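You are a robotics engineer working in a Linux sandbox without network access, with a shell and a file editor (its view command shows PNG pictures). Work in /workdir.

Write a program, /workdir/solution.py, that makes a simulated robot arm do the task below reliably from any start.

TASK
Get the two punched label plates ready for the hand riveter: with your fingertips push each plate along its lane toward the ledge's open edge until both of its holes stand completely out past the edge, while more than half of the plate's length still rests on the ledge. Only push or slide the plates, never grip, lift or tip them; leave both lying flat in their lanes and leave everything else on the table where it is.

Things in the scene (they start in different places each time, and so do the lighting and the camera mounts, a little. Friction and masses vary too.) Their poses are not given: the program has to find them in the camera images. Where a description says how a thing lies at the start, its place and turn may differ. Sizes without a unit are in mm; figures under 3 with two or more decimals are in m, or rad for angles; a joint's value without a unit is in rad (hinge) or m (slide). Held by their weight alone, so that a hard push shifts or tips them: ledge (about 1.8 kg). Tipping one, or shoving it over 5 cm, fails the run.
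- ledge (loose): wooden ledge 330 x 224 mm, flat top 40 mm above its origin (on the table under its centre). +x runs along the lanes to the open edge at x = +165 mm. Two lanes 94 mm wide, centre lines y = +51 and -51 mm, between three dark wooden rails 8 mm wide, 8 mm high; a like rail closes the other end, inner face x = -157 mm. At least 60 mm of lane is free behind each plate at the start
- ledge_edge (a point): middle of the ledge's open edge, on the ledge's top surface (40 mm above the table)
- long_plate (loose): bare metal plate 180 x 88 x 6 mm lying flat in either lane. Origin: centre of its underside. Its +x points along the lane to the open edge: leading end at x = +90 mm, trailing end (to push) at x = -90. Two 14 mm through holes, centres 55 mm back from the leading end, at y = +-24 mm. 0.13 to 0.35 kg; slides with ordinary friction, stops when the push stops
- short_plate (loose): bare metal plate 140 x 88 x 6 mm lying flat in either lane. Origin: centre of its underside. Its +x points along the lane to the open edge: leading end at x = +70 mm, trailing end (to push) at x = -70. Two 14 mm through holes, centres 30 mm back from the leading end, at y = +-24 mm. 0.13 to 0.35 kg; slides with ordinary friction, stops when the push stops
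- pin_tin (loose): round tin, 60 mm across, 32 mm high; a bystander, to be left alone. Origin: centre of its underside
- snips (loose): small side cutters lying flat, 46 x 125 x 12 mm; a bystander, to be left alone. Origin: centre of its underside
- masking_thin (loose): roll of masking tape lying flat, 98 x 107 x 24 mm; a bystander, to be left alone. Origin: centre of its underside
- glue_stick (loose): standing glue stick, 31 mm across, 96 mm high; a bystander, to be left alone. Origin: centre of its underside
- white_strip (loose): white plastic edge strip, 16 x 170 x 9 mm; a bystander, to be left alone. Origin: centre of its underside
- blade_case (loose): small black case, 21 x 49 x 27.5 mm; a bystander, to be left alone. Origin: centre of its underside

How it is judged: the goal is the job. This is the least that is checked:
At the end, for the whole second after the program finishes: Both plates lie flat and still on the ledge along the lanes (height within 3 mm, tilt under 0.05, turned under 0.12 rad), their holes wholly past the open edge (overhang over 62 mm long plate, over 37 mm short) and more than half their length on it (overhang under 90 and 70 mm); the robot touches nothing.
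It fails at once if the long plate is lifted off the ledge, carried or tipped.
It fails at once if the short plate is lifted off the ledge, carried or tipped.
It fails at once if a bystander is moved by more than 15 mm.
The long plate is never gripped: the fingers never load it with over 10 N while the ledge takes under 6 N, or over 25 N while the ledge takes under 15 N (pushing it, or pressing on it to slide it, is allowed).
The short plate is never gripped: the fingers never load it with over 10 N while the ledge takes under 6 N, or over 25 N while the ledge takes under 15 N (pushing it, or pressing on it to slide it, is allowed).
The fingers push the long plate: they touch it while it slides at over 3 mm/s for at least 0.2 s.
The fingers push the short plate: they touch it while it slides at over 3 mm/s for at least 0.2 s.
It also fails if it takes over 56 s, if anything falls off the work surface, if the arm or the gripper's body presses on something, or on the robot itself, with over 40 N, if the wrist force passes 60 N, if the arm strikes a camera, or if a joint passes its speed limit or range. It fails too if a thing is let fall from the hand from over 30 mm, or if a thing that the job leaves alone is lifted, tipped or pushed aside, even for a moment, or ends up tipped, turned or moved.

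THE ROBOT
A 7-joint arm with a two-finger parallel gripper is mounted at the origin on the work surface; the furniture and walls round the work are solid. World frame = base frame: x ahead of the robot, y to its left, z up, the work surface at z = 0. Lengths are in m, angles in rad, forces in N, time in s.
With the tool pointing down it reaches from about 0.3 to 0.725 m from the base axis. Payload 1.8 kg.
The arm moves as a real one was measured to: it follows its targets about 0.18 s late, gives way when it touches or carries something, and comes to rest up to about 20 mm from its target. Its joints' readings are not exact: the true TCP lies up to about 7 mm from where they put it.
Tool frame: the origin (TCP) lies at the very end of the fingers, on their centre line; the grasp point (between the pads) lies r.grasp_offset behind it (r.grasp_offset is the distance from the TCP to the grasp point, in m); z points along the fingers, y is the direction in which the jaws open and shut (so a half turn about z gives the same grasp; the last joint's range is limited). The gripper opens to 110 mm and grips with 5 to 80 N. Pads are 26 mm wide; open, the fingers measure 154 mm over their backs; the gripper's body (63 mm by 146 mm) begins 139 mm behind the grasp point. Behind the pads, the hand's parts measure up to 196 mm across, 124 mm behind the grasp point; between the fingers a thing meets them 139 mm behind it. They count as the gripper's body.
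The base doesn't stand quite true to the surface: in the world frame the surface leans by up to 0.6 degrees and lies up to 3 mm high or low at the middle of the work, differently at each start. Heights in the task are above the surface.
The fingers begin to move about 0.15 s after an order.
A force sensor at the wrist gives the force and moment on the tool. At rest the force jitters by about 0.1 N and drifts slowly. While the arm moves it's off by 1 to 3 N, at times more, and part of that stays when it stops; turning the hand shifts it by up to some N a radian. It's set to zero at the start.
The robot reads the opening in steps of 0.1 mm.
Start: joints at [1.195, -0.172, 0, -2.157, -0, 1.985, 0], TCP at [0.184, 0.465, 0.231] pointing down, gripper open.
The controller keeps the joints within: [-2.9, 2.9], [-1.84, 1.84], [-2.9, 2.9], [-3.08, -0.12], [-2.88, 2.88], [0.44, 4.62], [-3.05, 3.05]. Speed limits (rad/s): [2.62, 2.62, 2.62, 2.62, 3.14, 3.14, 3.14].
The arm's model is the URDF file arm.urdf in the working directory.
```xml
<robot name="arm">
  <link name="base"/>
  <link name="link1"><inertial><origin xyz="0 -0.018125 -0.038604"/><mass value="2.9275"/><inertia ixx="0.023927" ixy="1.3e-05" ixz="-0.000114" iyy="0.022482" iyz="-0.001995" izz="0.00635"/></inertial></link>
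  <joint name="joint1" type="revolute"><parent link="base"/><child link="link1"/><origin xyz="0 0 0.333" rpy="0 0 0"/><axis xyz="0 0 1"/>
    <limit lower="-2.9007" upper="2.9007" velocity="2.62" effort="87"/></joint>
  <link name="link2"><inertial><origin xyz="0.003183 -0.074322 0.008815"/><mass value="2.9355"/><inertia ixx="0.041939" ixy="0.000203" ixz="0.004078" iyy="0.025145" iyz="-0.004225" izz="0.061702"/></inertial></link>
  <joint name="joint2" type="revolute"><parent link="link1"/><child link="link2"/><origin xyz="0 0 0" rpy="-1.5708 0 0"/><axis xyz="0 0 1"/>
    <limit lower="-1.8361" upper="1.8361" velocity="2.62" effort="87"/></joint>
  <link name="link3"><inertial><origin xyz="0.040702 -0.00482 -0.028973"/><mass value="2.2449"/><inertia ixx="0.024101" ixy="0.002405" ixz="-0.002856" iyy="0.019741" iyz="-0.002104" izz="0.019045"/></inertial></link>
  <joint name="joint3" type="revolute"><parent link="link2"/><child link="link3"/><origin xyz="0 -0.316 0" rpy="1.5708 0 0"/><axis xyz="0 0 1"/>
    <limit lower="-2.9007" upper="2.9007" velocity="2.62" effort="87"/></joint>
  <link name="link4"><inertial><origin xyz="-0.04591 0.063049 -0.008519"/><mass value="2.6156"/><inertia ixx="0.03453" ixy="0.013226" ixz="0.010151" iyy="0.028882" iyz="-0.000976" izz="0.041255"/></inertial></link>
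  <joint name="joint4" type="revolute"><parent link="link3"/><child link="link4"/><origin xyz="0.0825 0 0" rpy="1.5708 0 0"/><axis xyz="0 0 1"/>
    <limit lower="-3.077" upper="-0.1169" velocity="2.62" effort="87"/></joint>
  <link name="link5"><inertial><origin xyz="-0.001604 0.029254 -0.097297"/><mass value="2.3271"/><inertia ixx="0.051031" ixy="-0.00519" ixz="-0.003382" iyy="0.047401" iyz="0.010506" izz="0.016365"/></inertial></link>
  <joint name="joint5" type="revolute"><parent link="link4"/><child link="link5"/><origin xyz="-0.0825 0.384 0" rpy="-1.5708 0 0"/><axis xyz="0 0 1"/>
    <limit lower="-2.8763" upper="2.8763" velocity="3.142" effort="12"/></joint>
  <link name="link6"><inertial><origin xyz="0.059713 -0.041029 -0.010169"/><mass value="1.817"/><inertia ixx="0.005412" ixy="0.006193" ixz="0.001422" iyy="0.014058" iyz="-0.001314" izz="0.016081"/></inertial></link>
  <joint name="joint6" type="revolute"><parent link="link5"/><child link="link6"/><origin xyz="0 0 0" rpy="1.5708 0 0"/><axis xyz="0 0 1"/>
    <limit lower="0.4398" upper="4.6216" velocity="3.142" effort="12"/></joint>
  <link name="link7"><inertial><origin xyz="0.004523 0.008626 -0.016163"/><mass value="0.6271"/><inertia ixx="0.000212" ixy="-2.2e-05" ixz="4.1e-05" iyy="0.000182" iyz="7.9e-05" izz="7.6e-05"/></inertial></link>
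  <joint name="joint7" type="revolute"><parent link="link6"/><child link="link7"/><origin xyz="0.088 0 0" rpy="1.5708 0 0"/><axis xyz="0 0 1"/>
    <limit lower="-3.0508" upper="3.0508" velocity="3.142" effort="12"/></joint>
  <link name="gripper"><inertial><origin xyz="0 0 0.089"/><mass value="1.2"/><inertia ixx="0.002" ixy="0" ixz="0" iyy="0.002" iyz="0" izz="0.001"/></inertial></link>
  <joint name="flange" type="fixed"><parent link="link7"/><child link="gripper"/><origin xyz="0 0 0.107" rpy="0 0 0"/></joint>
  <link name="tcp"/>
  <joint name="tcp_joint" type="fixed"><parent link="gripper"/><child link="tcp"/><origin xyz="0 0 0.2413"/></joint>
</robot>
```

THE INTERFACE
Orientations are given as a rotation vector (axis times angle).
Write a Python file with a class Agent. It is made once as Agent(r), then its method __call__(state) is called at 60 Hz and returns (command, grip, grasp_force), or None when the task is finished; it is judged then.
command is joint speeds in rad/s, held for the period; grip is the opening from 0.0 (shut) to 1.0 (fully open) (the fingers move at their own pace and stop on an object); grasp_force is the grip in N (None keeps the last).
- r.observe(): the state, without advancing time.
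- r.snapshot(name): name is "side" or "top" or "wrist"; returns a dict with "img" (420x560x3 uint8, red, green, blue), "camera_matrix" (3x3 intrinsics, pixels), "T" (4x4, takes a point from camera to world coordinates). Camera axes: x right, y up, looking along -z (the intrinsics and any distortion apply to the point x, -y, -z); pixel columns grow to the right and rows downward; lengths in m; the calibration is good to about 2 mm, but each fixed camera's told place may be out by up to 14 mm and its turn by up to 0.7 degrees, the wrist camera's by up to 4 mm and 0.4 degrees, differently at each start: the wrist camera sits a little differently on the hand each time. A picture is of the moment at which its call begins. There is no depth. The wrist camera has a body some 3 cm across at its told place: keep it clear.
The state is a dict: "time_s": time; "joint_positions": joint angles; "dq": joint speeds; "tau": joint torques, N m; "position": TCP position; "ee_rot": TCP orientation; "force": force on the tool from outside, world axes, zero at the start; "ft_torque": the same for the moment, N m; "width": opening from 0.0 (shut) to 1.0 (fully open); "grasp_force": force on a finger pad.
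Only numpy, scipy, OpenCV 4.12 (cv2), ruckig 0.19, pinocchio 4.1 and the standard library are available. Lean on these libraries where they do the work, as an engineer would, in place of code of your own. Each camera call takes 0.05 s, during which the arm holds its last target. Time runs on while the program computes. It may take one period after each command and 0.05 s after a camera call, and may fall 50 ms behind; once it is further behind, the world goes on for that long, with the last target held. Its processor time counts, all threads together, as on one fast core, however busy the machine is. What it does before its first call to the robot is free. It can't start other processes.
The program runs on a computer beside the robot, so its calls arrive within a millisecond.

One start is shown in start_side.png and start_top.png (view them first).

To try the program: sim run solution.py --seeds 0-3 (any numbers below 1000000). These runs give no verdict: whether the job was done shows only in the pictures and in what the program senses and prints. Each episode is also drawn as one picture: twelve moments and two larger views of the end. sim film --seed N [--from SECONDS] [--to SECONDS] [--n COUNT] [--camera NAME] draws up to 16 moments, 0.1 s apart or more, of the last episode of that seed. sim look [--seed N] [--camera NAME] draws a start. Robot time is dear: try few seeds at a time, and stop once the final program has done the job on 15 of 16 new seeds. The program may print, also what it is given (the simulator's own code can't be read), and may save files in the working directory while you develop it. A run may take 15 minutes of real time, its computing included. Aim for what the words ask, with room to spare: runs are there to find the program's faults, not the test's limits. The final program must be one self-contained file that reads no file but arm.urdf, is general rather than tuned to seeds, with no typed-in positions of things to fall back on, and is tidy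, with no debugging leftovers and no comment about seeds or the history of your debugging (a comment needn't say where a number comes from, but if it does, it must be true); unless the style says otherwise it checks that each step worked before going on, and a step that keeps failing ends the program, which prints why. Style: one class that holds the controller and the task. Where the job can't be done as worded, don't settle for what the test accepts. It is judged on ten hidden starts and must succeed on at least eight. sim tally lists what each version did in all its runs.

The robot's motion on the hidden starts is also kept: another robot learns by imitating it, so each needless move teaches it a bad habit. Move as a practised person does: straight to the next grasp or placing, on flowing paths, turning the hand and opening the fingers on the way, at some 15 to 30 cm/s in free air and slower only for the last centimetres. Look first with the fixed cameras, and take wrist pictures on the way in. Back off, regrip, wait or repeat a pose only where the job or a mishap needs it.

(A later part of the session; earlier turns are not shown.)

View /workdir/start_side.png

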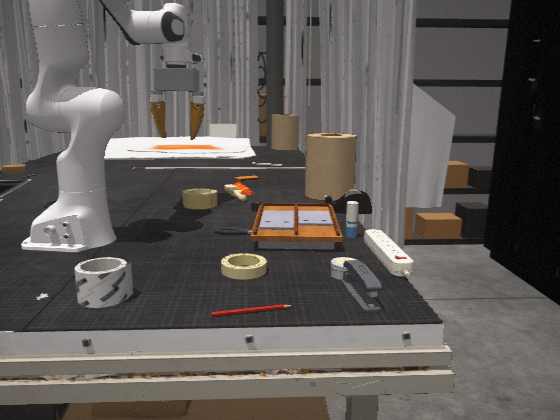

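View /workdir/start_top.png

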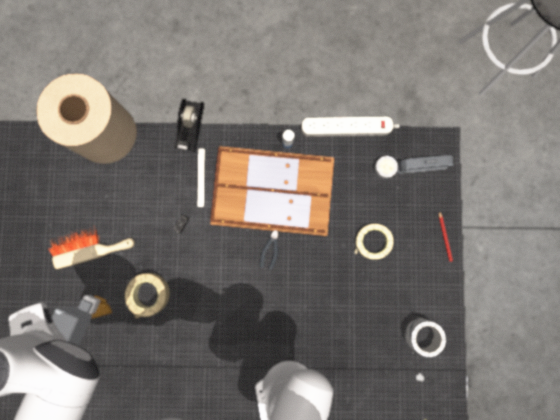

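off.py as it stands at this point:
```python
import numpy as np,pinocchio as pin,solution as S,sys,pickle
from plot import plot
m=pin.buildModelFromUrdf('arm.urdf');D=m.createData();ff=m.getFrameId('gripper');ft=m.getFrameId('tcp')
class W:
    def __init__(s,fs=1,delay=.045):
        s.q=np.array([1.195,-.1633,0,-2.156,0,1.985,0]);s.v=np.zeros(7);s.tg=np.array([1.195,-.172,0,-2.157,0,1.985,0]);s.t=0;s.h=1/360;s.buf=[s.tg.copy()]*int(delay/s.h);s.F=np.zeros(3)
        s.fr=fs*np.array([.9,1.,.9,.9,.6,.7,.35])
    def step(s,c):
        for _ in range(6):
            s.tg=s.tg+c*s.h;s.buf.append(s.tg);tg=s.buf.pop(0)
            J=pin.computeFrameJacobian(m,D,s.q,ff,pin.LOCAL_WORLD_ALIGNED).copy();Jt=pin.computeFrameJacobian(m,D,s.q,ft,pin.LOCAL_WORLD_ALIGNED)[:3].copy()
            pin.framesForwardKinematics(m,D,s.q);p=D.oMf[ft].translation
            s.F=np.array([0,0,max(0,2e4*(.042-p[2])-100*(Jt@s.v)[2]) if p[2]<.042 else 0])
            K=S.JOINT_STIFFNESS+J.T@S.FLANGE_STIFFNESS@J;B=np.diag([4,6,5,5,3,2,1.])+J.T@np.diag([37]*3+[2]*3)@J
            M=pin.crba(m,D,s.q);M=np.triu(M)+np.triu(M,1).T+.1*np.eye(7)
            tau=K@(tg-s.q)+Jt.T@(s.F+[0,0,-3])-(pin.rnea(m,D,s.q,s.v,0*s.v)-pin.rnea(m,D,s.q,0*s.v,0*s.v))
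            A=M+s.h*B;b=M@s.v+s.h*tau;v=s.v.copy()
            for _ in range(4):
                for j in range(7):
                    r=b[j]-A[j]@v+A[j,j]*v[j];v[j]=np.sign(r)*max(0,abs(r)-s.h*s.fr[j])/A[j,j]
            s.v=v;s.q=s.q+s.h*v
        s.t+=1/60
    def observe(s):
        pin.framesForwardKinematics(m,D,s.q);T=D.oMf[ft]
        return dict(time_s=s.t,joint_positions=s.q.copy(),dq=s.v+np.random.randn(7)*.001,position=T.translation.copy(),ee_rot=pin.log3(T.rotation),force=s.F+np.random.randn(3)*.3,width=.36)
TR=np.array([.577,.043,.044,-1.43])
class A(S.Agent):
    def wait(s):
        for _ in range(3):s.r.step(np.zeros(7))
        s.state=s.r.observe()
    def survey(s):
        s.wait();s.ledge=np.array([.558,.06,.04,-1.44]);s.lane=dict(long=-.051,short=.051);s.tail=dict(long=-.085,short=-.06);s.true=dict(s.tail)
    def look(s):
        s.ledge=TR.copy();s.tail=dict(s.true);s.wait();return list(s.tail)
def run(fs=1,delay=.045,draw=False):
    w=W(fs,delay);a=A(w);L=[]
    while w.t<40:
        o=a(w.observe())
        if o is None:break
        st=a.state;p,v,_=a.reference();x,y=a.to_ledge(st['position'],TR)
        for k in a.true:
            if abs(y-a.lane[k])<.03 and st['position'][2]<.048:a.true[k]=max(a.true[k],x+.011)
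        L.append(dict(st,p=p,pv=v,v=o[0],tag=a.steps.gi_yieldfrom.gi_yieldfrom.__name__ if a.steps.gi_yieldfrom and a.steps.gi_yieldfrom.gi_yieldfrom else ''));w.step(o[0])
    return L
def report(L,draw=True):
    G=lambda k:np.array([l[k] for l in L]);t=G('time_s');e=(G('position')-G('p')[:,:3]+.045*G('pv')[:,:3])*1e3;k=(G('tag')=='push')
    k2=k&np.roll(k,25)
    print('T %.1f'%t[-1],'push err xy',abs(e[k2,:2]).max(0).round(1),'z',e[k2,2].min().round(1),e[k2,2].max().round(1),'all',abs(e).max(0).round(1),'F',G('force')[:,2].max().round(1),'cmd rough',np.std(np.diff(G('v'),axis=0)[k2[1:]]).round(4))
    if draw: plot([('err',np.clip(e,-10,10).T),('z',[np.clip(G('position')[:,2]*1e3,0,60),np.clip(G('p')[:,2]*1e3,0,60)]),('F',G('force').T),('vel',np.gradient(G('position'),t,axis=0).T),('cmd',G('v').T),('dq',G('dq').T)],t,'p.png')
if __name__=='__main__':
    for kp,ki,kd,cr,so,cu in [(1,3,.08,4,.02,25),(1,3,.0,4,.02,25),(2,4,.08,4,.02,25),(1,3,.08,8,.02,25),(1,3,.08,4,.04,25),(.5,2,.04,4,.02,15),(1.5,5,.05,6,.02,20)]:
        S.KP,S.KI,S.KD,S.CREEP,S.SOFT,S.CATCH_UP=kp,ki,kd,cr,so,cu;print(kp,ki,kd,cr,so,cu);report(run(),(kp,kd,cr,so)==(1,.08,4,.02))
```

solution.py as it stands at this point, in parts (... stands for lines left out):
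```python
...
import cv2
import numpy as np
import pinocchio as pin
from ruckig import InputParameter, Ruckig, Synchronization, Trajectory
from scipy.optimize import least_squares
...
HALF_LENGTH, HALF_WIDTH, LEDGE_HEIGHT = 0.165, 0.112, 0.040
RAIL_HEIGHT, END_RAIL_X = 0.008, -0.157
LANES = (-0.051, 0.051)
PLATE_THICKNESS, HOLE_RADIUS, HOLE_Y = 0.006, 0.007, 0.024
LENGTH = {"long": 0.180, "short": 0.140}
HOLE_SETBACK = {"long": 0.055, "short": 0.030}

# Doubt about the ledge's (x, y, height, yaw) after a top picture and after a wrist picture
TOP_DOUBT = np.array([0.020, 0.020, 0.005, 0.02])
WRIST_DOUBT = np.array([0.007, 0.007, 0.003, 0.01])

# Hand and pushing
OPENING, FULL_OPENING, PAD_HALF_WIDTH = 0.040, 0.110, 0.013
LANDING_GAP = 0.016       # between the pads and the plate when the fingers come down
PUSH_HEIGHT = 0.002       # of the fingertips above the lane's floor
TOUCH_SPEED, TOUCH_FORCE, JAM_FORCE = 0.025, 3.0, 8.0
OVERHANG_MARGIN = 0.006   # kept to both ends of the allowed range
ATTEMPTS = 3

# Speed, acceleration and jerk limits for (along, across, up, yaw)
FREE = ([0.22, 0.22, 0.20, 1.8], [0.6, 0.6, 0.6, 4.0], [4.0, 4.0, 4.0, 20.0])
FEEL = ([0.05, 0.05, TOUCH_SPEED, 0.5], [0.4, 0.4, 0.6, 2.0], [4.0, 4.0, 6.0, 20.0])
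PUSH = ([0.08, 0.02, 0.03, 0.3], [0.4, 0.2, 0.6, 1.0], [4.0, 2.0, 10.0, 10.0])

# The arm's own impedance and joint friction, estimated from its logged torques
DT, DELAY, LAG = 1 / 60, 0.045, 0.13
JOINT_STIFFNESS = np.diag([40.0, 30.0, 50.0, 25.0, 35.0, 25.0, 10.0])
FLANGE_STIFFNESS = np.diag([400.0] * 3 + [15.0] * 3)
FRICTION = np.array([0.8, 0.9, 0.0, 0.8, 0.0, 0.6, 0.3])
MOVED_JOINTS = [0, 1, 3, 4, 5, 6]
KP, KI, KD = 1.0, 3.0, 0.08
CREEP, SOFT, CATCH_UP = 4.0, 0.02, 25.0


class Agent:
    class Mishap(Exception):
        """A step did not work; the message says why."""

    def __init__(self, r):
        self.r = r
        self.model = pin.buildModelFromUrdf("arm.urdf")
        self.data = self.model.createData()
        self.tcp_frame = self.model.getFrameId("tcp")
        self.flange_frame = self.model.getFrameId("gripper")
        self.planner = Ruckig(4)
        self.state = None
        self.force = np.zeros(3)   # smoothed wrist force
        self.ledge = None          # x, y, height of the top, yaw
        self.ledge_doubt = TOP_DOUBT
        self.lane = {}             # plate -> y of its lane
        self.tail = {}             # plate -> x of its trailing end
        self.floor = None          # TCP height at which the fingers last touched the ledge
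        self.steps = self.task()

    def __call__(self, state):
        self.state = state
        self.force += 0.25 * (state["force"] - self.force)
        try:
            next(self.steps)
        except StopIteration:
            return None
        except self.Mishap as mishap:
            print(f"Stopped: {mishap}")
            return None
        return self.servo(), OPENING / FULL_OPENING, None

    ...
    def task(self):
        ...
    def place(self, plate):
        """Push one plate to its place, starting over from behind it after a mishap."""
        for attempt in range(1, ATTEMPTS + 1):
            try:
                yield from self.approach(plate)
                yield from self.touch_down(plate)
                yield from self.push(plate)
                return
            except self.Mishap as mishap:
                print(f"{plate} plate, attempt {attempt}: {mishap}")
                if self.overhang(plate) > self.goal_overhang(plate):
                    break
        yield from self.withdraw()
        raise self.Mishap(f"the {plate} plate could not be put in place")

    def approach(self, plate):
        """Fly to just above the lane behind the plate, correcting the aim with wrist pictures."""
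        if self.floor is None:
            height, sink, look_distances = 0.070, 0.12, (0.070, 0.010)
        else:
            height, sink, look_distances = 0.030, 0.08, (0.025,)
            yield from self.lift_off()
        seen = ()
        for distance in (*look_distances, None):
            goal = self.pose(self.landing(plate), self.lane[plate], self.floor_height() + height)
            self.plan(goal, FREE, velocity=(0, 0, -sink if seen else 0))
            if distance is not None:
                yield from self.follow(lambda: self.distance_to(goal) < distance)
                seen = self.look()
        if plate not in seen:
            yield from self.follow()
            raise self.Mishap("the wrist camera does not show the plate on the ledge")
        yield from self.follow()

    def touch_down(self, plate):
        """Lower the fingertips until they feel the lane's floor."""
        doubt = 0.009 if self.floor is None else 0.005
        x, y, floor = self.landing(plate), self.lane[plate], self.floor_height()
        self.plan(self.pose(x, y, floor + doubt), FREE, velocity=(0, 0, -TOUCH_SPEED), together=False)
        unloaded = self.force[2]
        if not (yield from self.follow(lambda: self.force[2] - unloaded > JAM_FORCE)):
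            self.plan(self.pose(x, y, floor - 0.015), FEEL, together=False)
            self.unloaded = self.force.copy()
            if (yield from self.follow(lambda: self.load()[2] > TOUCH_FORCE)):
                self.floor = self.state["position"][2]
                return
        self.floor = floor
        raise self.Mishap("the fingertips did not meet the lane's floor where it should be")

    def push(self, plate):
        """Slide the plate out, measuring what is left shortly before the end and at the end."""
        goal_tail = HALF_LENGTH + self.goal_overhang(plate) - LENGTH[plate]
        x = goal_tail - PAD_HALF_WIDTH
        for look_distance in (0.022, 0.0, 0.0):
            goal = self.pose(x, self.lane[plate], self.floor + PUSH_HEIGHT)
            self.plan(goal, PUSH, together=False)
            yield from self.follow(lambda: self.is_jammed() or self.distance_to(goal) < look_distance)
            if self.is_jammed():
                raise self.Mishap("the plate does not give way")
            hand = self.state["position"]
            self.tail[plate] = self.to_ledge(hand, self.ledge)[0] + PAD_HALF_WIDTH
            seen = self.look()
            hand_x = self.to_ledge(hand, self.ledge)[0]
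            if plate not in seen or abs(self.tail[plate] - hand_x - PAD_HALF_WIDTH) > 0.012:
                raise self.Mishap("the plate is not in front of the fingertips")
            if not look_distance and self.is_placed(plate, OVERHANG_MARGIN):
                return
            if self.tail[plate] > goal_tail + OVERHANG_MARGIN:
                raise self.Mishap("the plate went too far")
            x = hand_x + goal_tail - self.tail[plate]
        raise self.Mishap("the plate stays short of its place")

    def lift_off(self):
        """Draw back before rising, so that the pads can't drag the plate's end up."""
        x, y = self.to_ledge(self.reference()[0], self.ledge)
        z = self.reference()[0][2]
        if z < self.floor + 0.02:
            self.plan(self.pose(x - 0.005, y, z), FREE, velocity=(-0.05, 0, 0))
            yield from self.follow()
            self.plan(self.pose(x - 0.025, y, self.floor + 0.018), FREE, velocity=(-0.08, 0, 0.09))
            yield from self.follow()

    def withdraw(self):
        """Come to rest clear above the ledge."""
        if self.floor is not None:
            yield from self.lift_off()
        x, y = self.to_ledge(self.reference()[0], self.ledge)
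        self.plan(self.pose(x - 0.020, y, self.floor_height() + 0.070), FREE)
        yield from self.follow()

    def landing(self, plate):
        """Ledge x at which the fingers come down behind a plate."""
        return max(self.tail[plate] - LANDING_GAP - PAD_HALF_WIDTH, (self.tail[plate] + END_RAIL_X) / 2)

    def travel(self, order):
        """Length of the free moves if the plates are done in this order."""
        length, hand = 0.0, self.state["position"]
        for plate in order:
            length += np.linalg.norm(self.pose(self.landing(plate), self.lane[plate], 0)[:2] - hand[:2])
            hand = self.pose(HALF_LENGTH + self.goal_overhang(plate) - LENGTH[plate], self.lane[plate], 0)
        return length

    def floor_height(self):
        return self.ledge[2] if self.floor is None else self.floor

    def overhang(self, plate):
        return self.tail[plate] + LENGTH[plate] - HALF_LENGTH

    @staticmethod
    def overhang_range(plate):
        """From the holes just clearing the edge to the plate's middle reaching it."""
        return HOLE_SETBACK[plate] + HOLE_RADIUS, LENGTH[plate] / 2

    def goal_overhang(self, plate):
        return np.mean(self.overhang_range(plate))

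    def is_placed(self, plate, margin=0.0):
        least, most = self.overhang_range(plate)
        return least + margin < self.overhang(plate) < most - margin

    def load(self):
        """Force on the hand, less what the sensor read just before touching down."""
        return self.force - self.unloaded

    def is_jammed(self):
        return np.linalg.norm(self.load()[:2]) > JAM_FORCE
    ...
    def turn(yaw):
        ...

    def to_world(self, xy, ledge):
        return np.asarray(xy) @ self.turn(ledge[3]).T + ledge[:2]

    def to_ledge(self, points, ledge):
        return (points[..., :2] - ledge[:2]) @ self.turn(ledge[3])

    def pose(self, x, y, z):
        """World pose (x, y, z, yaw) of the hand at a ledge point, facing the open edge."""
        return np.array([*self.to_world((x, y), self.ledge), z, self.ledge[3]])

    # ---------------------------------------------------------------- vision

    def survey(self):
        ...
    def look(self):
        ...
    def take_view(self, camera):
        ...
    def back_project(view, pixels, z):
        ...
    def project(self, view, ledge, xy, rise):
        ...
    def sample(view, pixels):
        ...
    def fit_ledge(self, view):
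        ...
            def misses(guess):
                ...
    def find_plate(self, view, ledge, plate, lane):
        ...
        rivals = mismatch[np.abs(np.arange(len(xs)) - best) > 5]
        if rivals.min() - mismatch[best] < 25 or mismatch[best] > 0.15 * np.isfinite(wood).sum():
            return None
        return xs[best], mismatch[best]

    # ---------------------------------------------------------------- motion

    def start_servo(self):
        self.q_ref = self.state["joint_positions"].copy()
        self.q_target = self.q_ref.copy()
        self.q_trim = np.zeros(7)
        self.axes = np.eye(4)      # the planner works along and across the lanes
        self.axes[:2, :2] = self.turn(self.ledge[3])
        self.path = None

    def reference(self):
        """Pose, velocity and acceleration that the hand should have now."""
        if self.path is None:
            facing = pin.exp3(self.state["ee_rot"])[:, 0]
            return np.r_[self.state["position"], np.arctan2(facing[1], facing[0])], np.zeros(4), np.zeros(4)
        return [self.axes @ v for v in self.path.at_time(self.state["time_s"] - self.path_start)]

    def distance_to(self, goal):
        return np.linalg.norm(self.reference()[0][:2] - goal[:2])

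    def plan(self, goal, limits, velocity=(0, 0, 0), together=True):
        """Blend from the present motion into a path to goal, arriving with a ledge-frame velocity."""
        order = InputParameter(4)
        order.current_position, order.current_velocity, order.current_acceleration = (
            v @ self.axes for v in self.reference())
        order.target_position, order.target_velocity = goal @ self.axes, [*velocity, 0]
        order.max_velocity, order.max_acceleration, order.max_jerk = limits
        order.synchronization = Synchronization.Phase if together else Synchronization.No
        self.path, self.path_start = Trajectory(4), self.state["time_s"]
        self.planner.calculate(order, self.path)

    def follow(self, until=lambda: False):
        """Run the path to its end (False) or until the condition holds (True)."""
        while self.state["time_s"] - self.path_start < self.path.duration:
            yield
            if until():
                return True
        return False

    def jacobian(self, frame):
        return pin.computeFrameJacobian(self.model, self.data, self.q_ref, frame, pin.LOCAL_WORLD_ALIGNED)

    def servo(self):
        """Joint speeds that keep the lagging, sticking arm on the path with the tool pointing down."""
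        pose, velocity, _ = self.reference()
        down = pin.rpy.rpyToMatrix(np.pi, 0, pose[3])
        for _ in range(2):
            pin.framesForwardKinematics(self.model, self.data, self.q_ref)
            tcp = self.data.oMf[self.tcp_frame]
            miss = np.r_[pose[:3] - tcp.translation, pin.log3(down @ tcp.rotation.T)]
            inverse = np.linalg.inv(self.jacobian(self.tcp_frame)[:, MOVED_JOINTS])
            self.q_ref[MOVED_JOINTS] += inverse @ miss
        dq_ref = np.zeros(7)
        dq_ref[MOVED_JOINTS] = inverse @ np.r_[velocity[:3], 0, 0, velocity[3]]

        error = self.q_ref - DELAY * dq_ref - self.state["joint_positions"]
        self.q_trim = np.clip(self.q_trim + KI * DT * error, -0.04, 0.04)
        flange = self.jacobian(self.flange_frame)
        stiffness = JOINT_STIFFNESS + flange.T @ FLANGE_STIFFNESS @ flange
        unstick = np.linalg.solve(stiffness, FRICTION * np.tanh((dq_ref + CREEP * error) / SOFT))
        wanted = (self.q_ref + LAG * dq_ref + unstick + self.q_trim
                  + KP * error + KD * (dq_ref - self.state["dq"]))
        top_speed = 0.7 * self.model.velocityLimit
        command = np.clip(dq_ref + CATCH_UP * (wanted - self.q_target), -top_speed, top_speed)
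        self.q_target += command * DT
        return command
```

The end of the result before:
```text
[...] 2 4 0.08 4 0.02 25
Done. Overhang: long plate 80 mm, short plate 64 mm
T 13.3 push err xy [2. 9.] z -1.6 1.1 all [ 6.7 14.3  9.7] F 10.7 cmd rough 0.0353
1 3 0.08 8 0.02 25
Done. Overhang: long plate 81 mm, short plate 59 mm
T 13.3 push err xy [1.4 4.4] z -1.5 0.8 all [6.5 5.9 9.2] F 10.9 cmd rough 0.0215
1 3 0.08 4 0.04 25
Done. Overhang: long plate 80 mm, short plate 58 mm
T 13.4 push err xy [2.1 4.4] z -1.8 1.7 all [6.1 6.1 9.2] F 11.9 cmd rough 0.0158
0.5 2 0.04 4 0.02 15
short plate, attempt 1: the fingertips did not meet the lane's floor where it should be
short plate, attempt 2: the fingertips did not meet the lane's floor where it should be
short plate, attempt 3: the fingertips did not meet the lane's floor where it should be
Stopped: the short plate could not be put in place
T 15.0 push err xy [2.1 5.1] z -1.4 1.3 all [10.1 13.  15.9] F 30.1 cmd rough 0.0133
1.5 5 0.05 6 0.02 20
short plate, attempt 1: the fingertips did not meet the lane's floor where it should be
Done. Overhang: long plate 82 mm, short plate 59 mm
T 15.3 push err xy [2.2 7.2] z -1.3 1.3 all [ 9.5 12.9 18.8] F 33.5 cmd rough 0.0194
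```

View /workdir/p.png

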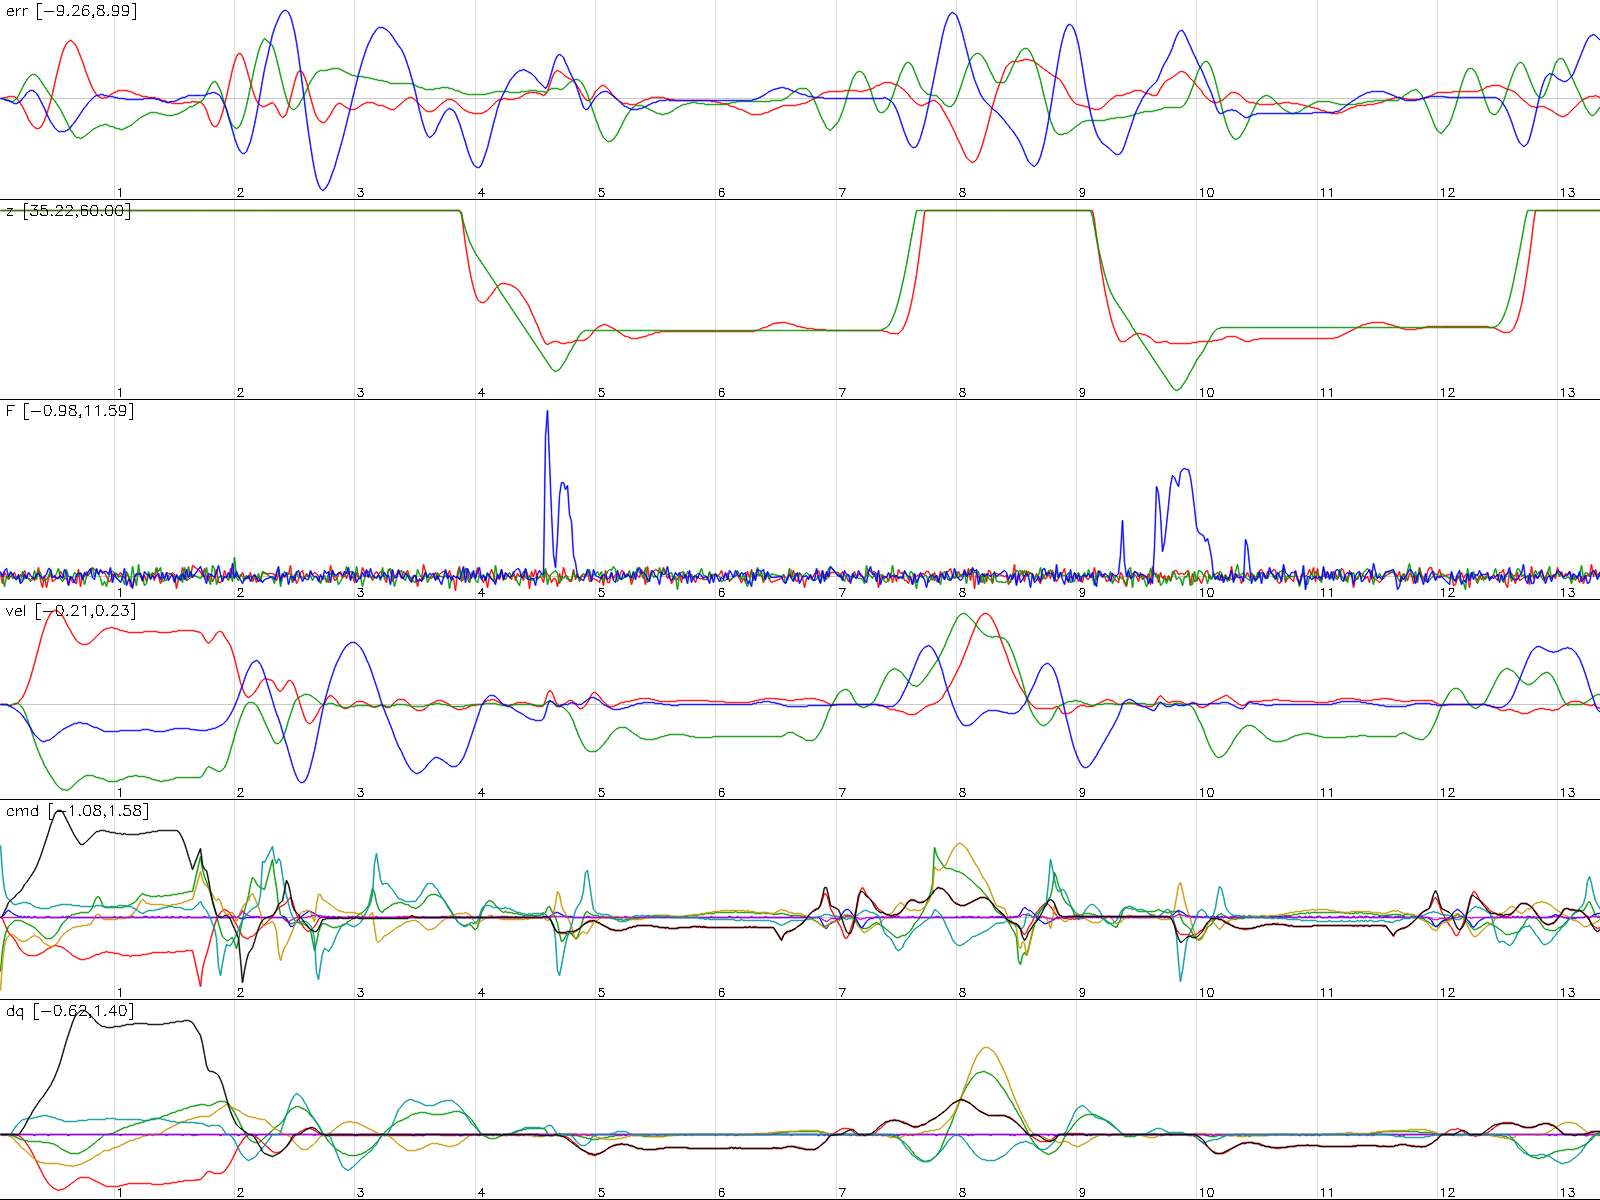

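```bash
cd /workdir; python - <<'E'
s=open('solution.py').read()
def between(a,b,new):
    global s
    i=s.index(a);j=s.index(b,i) if b else len(s)
    s=s[:i]+new+s[j:]
between("# Hand and pushing","class Agent",'''# Hand and pushing
OPENING, FULL_OPENING, PAD_HALF_WIDTH = 0.040, 0.110, 0.013
LANDING_GAP = 0.016       # between the pads and the plate when the fingers come down
PUSH_HEIGHT = 0.002       # of the fingertips above the lane's floor
FREE_SPEED, SINK_SPEED, PUSH_SPEED, TOUCH_SPEED, TURN_SPEED = 0.25, 0.15, 0.08, 0.022, 1.8
ACCELERATION, JERK = 0.55, 3.0
TOUCH_FORCE, JAM_FORCE = 2.5, 8.0
OVERHANG_MARGIN = 0.006   # kept to both ends of the allowed range
ATTEMPTS = 3

# The arm's own impedance, joint friction and delay, estimated from its logged torques
JOINT_STIFFNESS, FLANGE_STIFFNESS = np.diag([40, 30, 50, 25, 35, 25, 10]), np.diag([400] * 3 + [15] * 3)
JOINT_DAMPING, FLANGE_DAMPING = np.diag([4, 6, 5, 5, 3, 2, 1]), np.diag([37] * 3 + [2] * 3)
FRICTION = np.array([0.8, 0.9, 0.0, 0.8, 0.0, 0.6, 0.3])
ARM_DELAY = 0.045

# Servo
DT = 1 / 60
MOVED_JOINTS = [0, 1, 3, 4, 5, 6]
KP, KI, KD = 0.8, 2.5, 0.10
CREEP, SLIDING_SPEED = 5.0, 0.025    # how a joint's error and speed call up its friction offset
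SMOOTHING = 0.035                    # time constant of the joint targets
DELAY = ARM_DELAY + SMOOTHING - DT / 2


''')
s=s.replace("        self.planner = Ruckig(4)\n","")
s=s.replace("self.force += 0.25 *","self.force += 0.4 *")
s=s.replace("        self.ledge = None ","        self.unloaded = np.zeros(3)\n        self.ledge = None ")
between("    def approach(self","    def landing(",'''    def approach(self, plate):
        """Fly to above the lane behind the plate, correcting the aim with wrist pictures."""
        first = self.floor is None
        if not first:
            yield from self.lift_off()
        self.sweep(self.landing(plate), self.lane[plate], FREE_SPEED)
        if first:
            hover = self.ledge[2] + 0.070
            self.climb(hover, max(abs(self.height() - hover) / self.level_path.duration, TOUCH_SPEED))
        for distance in (0.090, 0.025) if first else (0.025,):
            yield from self.wait(lambda: self.distance_left() < distance)
            seen = self.look()
            self.sweep(self.landing(plate), self.lane[plate], FREE_SPEED)
        if plate not in seen:
            yield from self.wait(self.at_rest)
            raise self.Mishap("the wrist camera does not show the plate on the ledge")

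    def touch_down(self, plate):
        """Lower the fingertips until they feel the lane's floor, then ease them just clear of it."""
        floor, doubt = (self.ledge[2], 0.009) if self.floor is None else (self.floor, 0.005)
        yield from self.wait(lambda: self.distance_left() < 0.4 * (self.height() - floor - RAIL_HEIGHT) + 0.001)
        self.unloaded = self.force.copy()
        self.climb(floor + doubt, SINK_SPEED, end_speed=-TOUCH_SPEED)
        yield from self.wait(lambda: self.is_touching() or self.is_over(self.upright_path, self.upright_start))
        if not self.is_touching():
            self.climb(floor - 0.018, TOUCH_SPEED)
            yield from self.wait(lambda: self.is_touching() or self.at_rest())
        self.floor = self.state["position"][2]
        if not self.is_touching() or abs(self.floor - floor) > doubt + 0.003:
            self.floor = floor
            raise self.Mishap("the fingertips did not meet the lane's floor where it should be")
        self.climb(self.floor + PUSH_HEIGHT, SINK_SPEED, briskness=3.0)
        yield from self.wait(lambda: self.height() > self.floor + PUSH_HEIGHT / 2)

    def push(self, plate):
        """Slide the plate out, measuring what is left shortly before the end and at the end."""
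        goal_tail = HALF_LENGTH + self.goal_overhang(plate) - LENGTH[plate]
        x = goal_tail - PAD_HALF_WIDTH
        far = goal_tail - self.tail[plate] > 0.055
        for distance in (0.035, 0, 0) if far else (0, 0):
            self.sweep(x, self.lane[plate], PUSH_SPEED)
            yield from self.wait(lambda: self.is_jammed() or self.distance_left() < distance or self.at_rest())
            if self.is_jammed():
                raise self.Mishap("the plate does not give way")
            hand = self.state["position"]
            self.tail[plate] = self.to_ledge(hand, self.ledge)[0] + PAD_HALF_WIDTH
            seen = self.look()
            hand_x = self.to_ledge(hand, self.ledge)[0]
            if plate not in seen or abs(self.tail[plate] - hand_x - PAD_HALF_WIDTH) > 0.012:
                raise self.Mishap("the plate is not in front of the fingertips")
            if not distance and self.is_placed(plate, OVERHANG_MARGIN):
                return
            if self.tail[plate] > goal_tail:
                raise self.Mishap("the plate went too far")
            x = hand_x + goal_tail - self.tail[plate]
        raise self.Mishap("the plate stays short of its place")

    def lift_off(self, height=0.030):
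        """Draw back before rising, so that the pads can't drag the plate's end up."""
        x, y = self.to_ledge(self.state["position"], self.ledge)
        if self.height() < self.floor_height() + RAIL_HEIGHT:
            back = max(x - 0.050, END_RAIL_X + PAD_HALF_WIDTH + 0.010)
            self.sweep(min(x, back), y, FREE_SPEED)
            yield from self.wait(lambda: self.distance_left() < x - back - 0.004 or self.at_rest())
        self.climb(self.floor_height() + height, SINK_SPEED)
        yield from self.wait(lambda: self.height() > self.floor_height() + RAIL_HEIGHT)

    def withdraw(self):
        """Come to rest clear above the ledge."""
        yield from self.lift_off(0.060)
        yield from self.wait(self.at_rest)

''')
between("    def travel(","    def floor_height",'''    def travel(self, order):
        """Length of the free moves if the plates are done in this order."""
        length, hand = 0.0, self.state["position"][:2]
        for plate in order:
            length += np.linalg.norm(self.to_world((self.landing(plate), self.lane[plate]), self.ledge) - hand)
            hand = self.to_world((self.goal_tail(plate), self.lane[plate]), self.ledge)
        return length

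''')
between("    def goal_overhang","    def is_placed",'''    def goal_tail(self, plate):
        """Ledge x of the trailing end when the overhang is in the middle of its range."""
        return HALF_LENGTH + np.mean(self.overhang_range(plate)) - LENGTH[plate]

''')
s=s.replace("goal_tail = HALF_LENGTH + self.goal_overhang(plate) - LENGTH[plate]","goal_tail = self.goal_tail(plate)")
s=s.replace("self.overhang(plate) > self.goal_overhang(plate)","self.tail[plate] > self.goal_tail(plate) + OVERHANG_MARGIN")
between("    def load(self","    # ------",'''    def is_touching(self):
        """The hand feels an upward force and has stopped sinking."""
        rising = self.jacobian(self.tcp_frame)[2] @ self.state["dq"]
        return self.force[2] - self.unloaded[2] > TOUCH_FORCE and rising > -TOUCH_SPEED / 2

    def is_jammed(self):
        return np.linalg.norm((self.force - self.unloaded)[:2]) > JAM_FORCE

''')
between("    def pose(self","    # ------","")
between("    def start_servo",None,'''    def start_servo(self):
        self.q_ref = self.state["joint_positions"].copy()
        self.q_target = self.q_ref.copy()
        self.q_trim = np.zeros(7)
        facing = pin.exp3(self.state["ee_rot"])[:, 0]
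        x, y, z = self.state["position"]
        level = [x, y, np.arctan2(facing[1], facing[0])]
        self.level_path = self.plan([level, [0] * 3, [0] * 3], level, [1] * 3, [1] * 3, [1] * 3)
        self.upright_path = self.plan([[z], [0], [0]], [z], [1], [1], [1])
        self.level_start = self.upright_start = self.state["time_s"]

    @staticmethod
    def plan(now, goal, speed, acceleration, jerk, end_speed=0.0):
        """Jerk-limited path from (position, velocity, acceleration) to goal."""
        order, path = InputParameter(len(goal)), Trajectory(len(goal))
        order.current_position, order.current_velocity, order.current_acceleration = now
        order.target_position, order.target_velocity = goal, [end_speed] * len(goal)
        order.max_velocity, order.max_acceleration, order.max_jerk = speed, acceleration, jerk
        order.synchronization = Synchronization.Phase
        Ruckig(len(goal)).calculate(order, path)
        return path

    def sweep(self, x, y, speed):
        """Blend the level motion into a path to a ledge point, with the hand facing the open edge."""
        now = self.reference()[:, [0, 1, 3]]
        goal = np.r_[self.to_world((x, y), self.ledge), self.ledge[3]]
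        way = np.abs(goal - now[0])[:2]
        share = np.maximum(way / (np.linalg.norm(way) + 1e-9), 0.4)
        self.level_path = self.plan(now, goal, [*(speed * share), TURN_SPEED],
                                    [ACCELERATION] * 2 + [4.0], [JERK] * 2 + [20.0])
        self.level_start = self.state["time_s"]

    def climb(self, z, speed, end_speed=0.0, briskness=1.0):
        """Blend the upright motion into a path to height z."""
        self.upright_path = self.plan(self.reference()[:, [2]], [z], [speed], [briskness * ACCELERATION],
                                      [briskness ** 2 * JERK], end_speed)
        self.upright_start = self.state["time_s"]

    def reference(self):
        """Planned pose (x, y, z, yaw), velocity and acceleration, which the arm follows DELAY later."""
        level = np.array(self.level_path.at_time(self.state["time_s"] - self.level_start))
        upright = np.array(self.upright_path.at_time(self.state["time_s"] - self.upright_start))
        return np.c_[level[:, :2], upright, level[:, 2]]

    def height(self):
        return self.reference()[0, 2]

    def distance_left(self):
        goal = self.level_path.at_time(self.level_path.duration)[0]
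        return np.linalg.norm(self.reference()[0, :2] - goal[:2])

    def is_over(self, path, start):
        return self.state["time_s"] - start >= path.duration

    def at_rest(self):
        return (self.is_over(self.level_path, self.level_start + DELAY)
                and self.is_over(self.upright_path, self.upright_start + DELAY))

    @staticmethod
    def wait(condition):
        while not condition():
            yield

    def jacobian(self, frame):
        return pin.computeFrameJacobian(self.model, self.data, self.q_ref, frame, pin.LOCAL_WORLD_ALIGNED)

    def servo(self):
        """Joint speeds that keep the soft, sticking arm on the path with the tool pointing down."""
        pose, *rates = self.reference()
        down = pin.rpy.rpyToMatrix(np.pi, 0, pose[3])
        for _ in range(2):
            pin.framesForwardKinematics(self.model, self.data, self.q_ref)
            tcp = self.data.oMf[self.tcp_frame]
            miss = np.r_[pose[:3] - tcp.translation, pin.log3(down @ tcp.rotation.T)]
            inverse = np.zeros((7, 6))
            inverse[MOVED_JOINTS] = np.linalg.inv(self.jacobian(self.tcp_frame)[:, MOVED_JOINTS])
            self.q_ref += inverse @ miss
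        dq, ddq = (inverse @ np.r_[rate[:3], 0, 0, rate[3]] for rate in rates)

        error = self.q_ref - DELAY * dq + DELAY ** 2 / 2 * ddq - self.state["joint_positions"]
        speed_error = dq - DELAY * ddq - self.state["dq"]
        self.q_trim = np.clip(self.q_trim + KI * DT * error, -0.04, 0.04)

        # The target leads the path by the stretch at which the arm's springs give the torque needed.
        flange = self.jacobian(self.flange_frame)
        torque = (pin.crba(self.model, self.data, self.q_ref) @ ddq
                  + (JOINT_DAMPING + flange.T @ FLANGE_DAMPING @ flange) @ dq
                  + FRICTION * np.tanh((dq + CREEP * error) / SLIDING_SPEED))
        stretch = np.linalg.solve(JOINT_STIFFNESS + flange.T @ FLANGE_STIFFNESS @ flange, torque)
        wanted = self.q_ref + stretch + self.q_trim + KP * error + KD * speed_error
        top_speed = 0.7 * self.model.velocityLimit
        command = np.clip((wanted - self.q_target) / SMOOTHING, -top_speed, top_speed)
        self.q_target += command * DT
        return command
''')
open('solution.py','w').write(s)
o=open('off.py').read()
o=o.replace(".045*G('pv')[:,:3]","S.DELAY*G('pv')[:,:3]")
o=o[:o.index("if __name__")]+'''if __name__=='__main__':
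    print(pin.crba(m,D,np.ones(7)).round(2)[:3,:3])
    report(run())
    for kp,ki,kd,cr,so in [(.8,2.5,.05,5,.025),(.8,2.5,.15,5,.025),(.4,1.5,.08,5,.025),(.8,2.5,.1,10,.025),(.8,2.5,.1,5,.015),(1.2,2.5,.13,5,.025)]:
        S.KP,S.KI,S.KD,S.CREEP,S.SLIDING_SPEED=kp,ki,kd,cr,so;print(kp,ki,kd,cr,so);report(run(),0)
'''
open('off.py','w').write(o)
E
OMP_NUM_THREADS=1 python off.py
```

View /workdir/p.png

```text
[[ 1.17  0.41 -0.16]
 [ 0.41  2.13  0.46]
 [-0.16  0.46  0.55]]
Traceback (most recent call last):
  File "/workdir/off.py", line 52, in <module>
    report(run())
           ~~~^^
  File "/workdir/off.py", line 38, in run
    o=a(w.observe())
  File "/workdir/solution.py", line 76, in __call__
    next(self.steps)
    ~~~~^^^^^^^^^^^^
  File "/workdir/solution.py", line 91, in task
    yield from self.place(plate)
  File "/workdir/solution.py", line 103, in place
    yield from self.approach(plate)
  File "/workdir/solution.py", line 124, in approach
    yield from self.wait(lambda: self.distance_left() < distance)
               ~~~~~~~~~^^^^^^^^^^^^^^^^^^^^^^^^^^^^^^^^^^^^^^^^^
TypeError: A.wait() takes 1 positional argument but 2 were given
```

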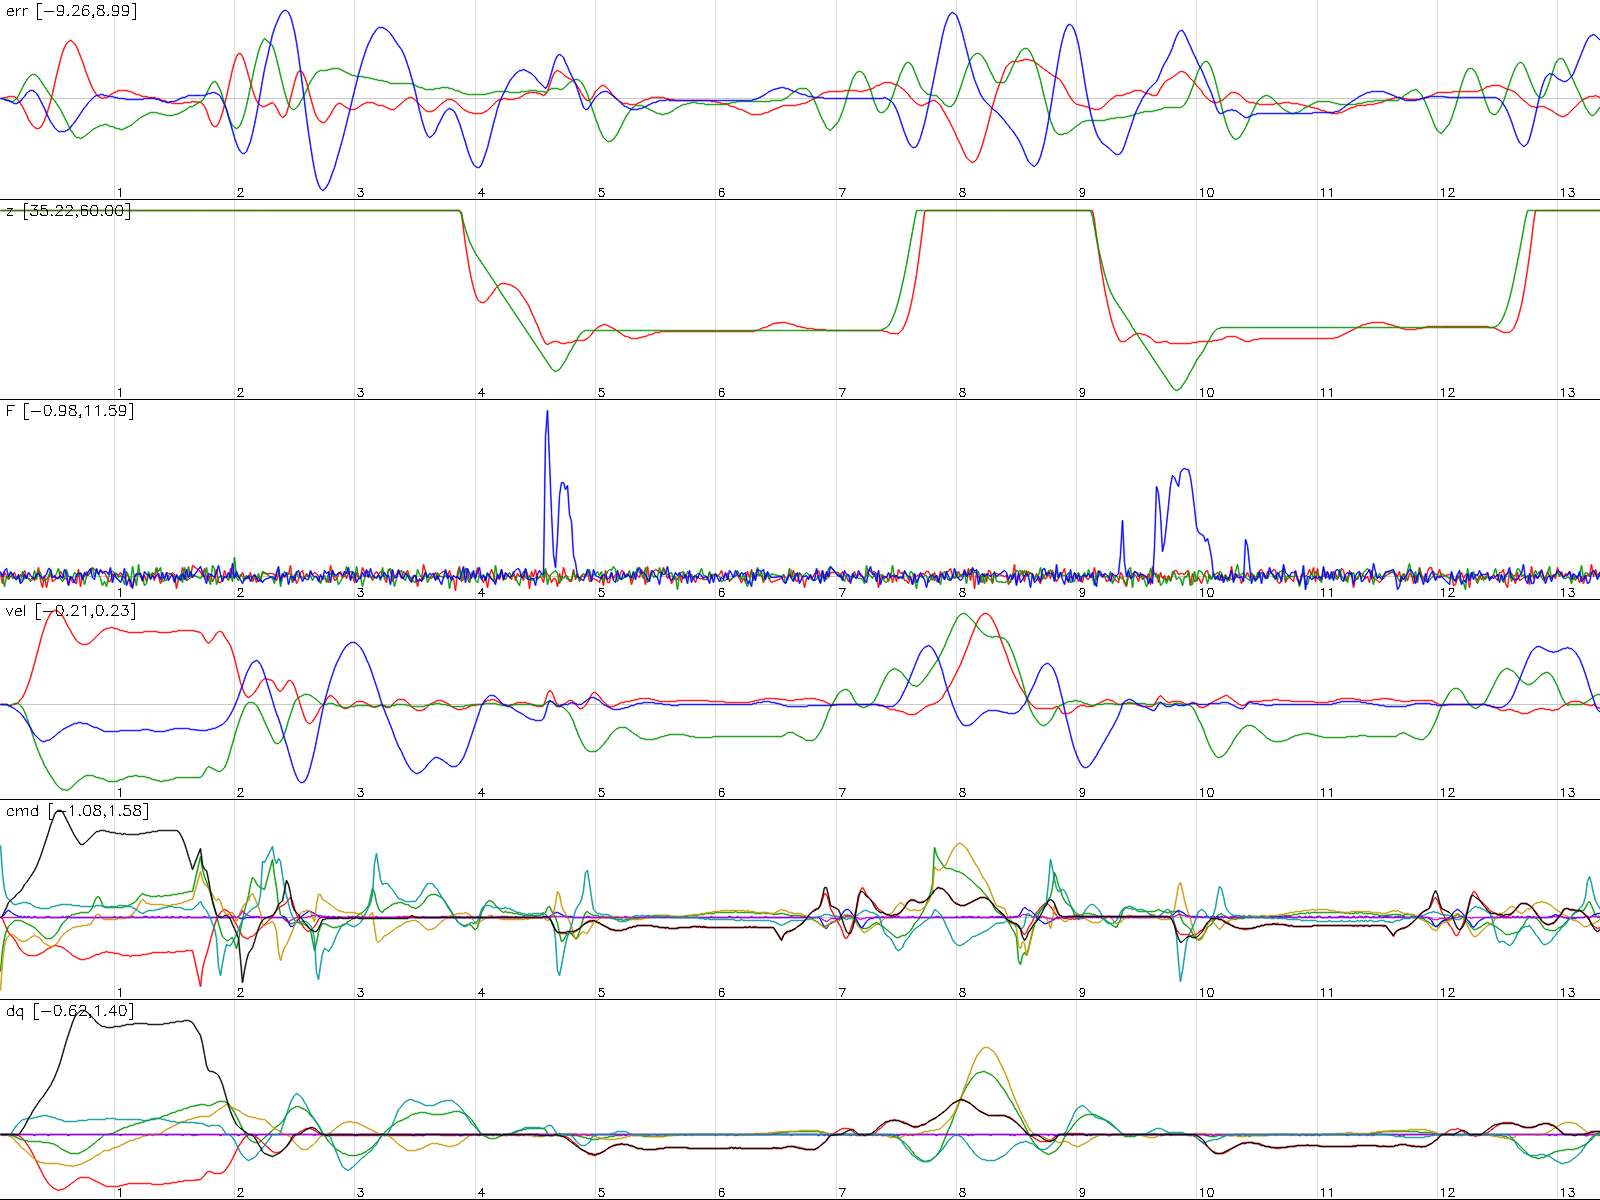

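```bash
cd /workdir; sed -i 's/def wait(s)/def hold(s)/; s/s\.wait()/s.hold()/' off.py; OMP_NUM_THREADS=1 python off.py
```

View /workdir/p.png

```text
[[ 1.17  0.41 -0.16]
 [ 0.41  2.13  0.46]
 [-0.16  0.46  0.55]]
Done. Overhang: long plate 78 mm, short plate 55 mm
T 12.0 push err xy [1.6 1. ] z -1.3 1.0 all [3.3 2.3 5.5] F 7.5 cmd rough 0.0237
0.8 2.5 0.05 5 0.025
Done. Overhang: long plate 78 mm, short plate 55 mm
T 12.0 push err xy [1.8 1.8] z -1.3 1.1 all [3.2 2.4 5.4] F 7.7 cmd rough 0.0159
0.8 2.5 0.15 5 0.025
Done. Overhang: long plate 78 mm, short plate 55 mm
T 12.0 push err xy [1.5 0.9] z -1.2 0.8 all [3.4 2.4 5.4] F 8.8 cmd rough 0.0185
0.4 1.5 0.08 5 0.025
Done. Overhang: long plate 78 mm, short plate 55 mm
T 12.0 push err xy [1.9 1.3] z -1.5 0.9 all [3.8 2.3 5.9] F 7.3 cmd rough 0.0223
0.8 2.5 0.1 10 0.025
Done. Overhang: long plate 78 mm, short plate 55 mm
T 12.0 push err xy [1.4 1. ] z -1.0 0.8 all [3.4 2.3 5.4] F 7.8 cmd rough 0.0174
0.8 2.5 0.1 5 0.015
Done. Overhang: long plate 78 mm, short plate 55 mm
T 12.0 push err xy [1.2 1. ] z -1.0 0.8 all [3.3 2.3 5.4] F 7.8 cmd rough 0.0172
1.2 2.5 0.13 5 0.025
Done. Overhang: long plate 78 mm, short plate 55 mm
T 12.0 push err xy [1.5 1. ] z -0.9 0.9 all [3.3 2.3 5.4] F 9.5 cmd rough 0.0255
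```

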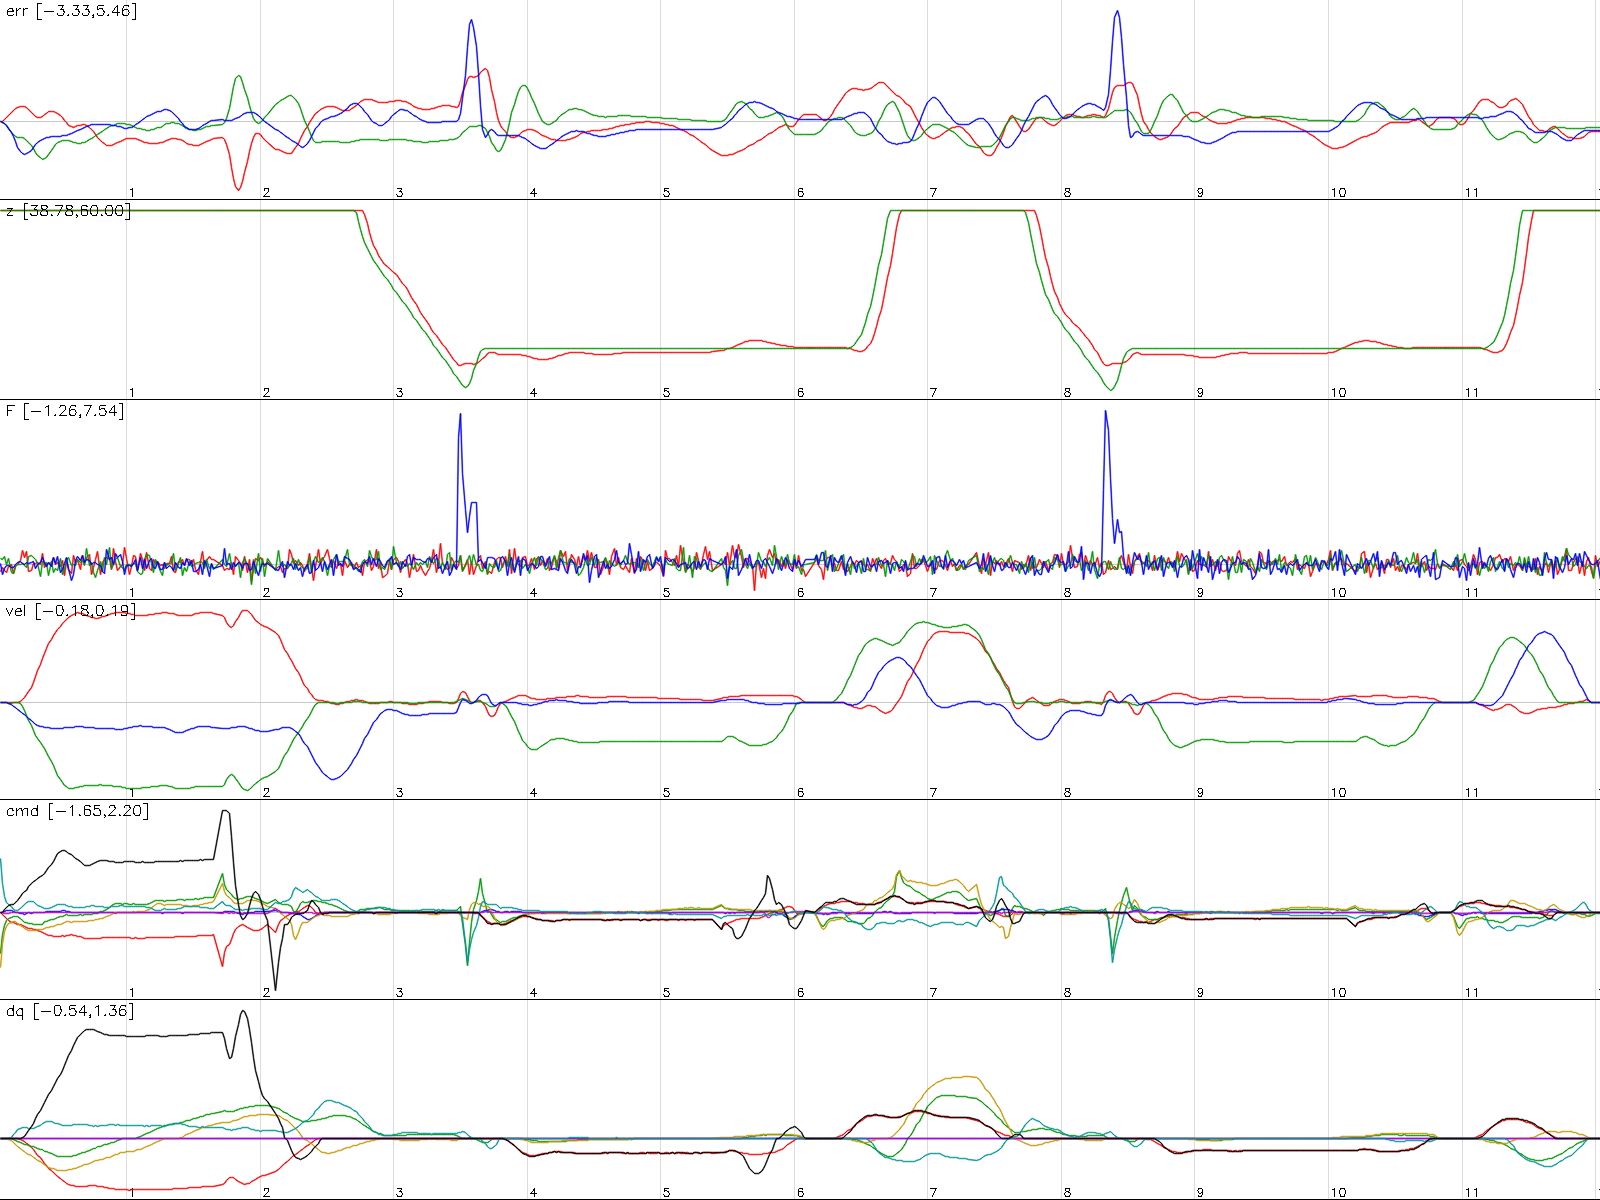

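```bash
cd /workdir; OMP_NUM_THREADS=1 python -c "
import off,solution as S,numpy as np
np.set_printoptions(precision=6,suppress=True,linewidth=200)
op=S.Agent.plan
def plan(now,goal,*a,**k):
    p=op(now,goal,*a,**k)
    if len(goal)==3:
        Y=np.array([p.at_time(t)[0] for t in np.linspace(0,p.duration,30)]);print(np.array(now)[:,2],goal[2],p.duration,Y[:,2].min(),Y[:,2].max())
    return p
S.Agent.plan=staticmethod(plan);off.run()"
```

```text
[1.195001 0.       0.      ] 1.1950012218756472 0.0 1.1950012218756472 1.1950012218756472
[1.195001 0.       0.      ] -1.44 2.229063799725366 -1.4399999999999997 1.1950012218756472
[-1.018506 -1.604439  0.868548] -1.43 0.6884852085803581 -1.4365981132654677 -1.0185056984618177
[-1.425583 -0.254548  3.554608] -1.43 0.28848520858035975 -1.4365986870571505 -1.425583343090298
[-1.43 -0.   -0.  ] -1.43 2.3499787078797305 -1.4300000000000006 -1.43
[-1.43  0.    0.  ] -1.43 0.5758990364066017 -1.4300000000000004 -1.4068046047975664
[-1.43  0.    0.  ] -1.43 0.8071357591924393 -1.43 -1.4299999999999993
[-1.43 -0.    0.  ] -1.43 1.0676529989358439 -1.43 -1.4299999999999997
[-1.43 -0.    0.  ] -1.43 0.2843196656025134 -1.43 -1.43
[-1.43 -0.    0.  ] -1.43 2.25622870783104 -1.4300000000000004 -1.4300000000000002
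[-1.43 -0.    0.  ] -1.43 0.5812883992256724 -1.4300000000000004 -1.4300000000000004
[-1.43 -0.    0.  ] -1.43 0.8087766332084603 -1.4300000000000004 -1.43
Done. Overhang: long plate 78 mm, short plate 55 mm
```

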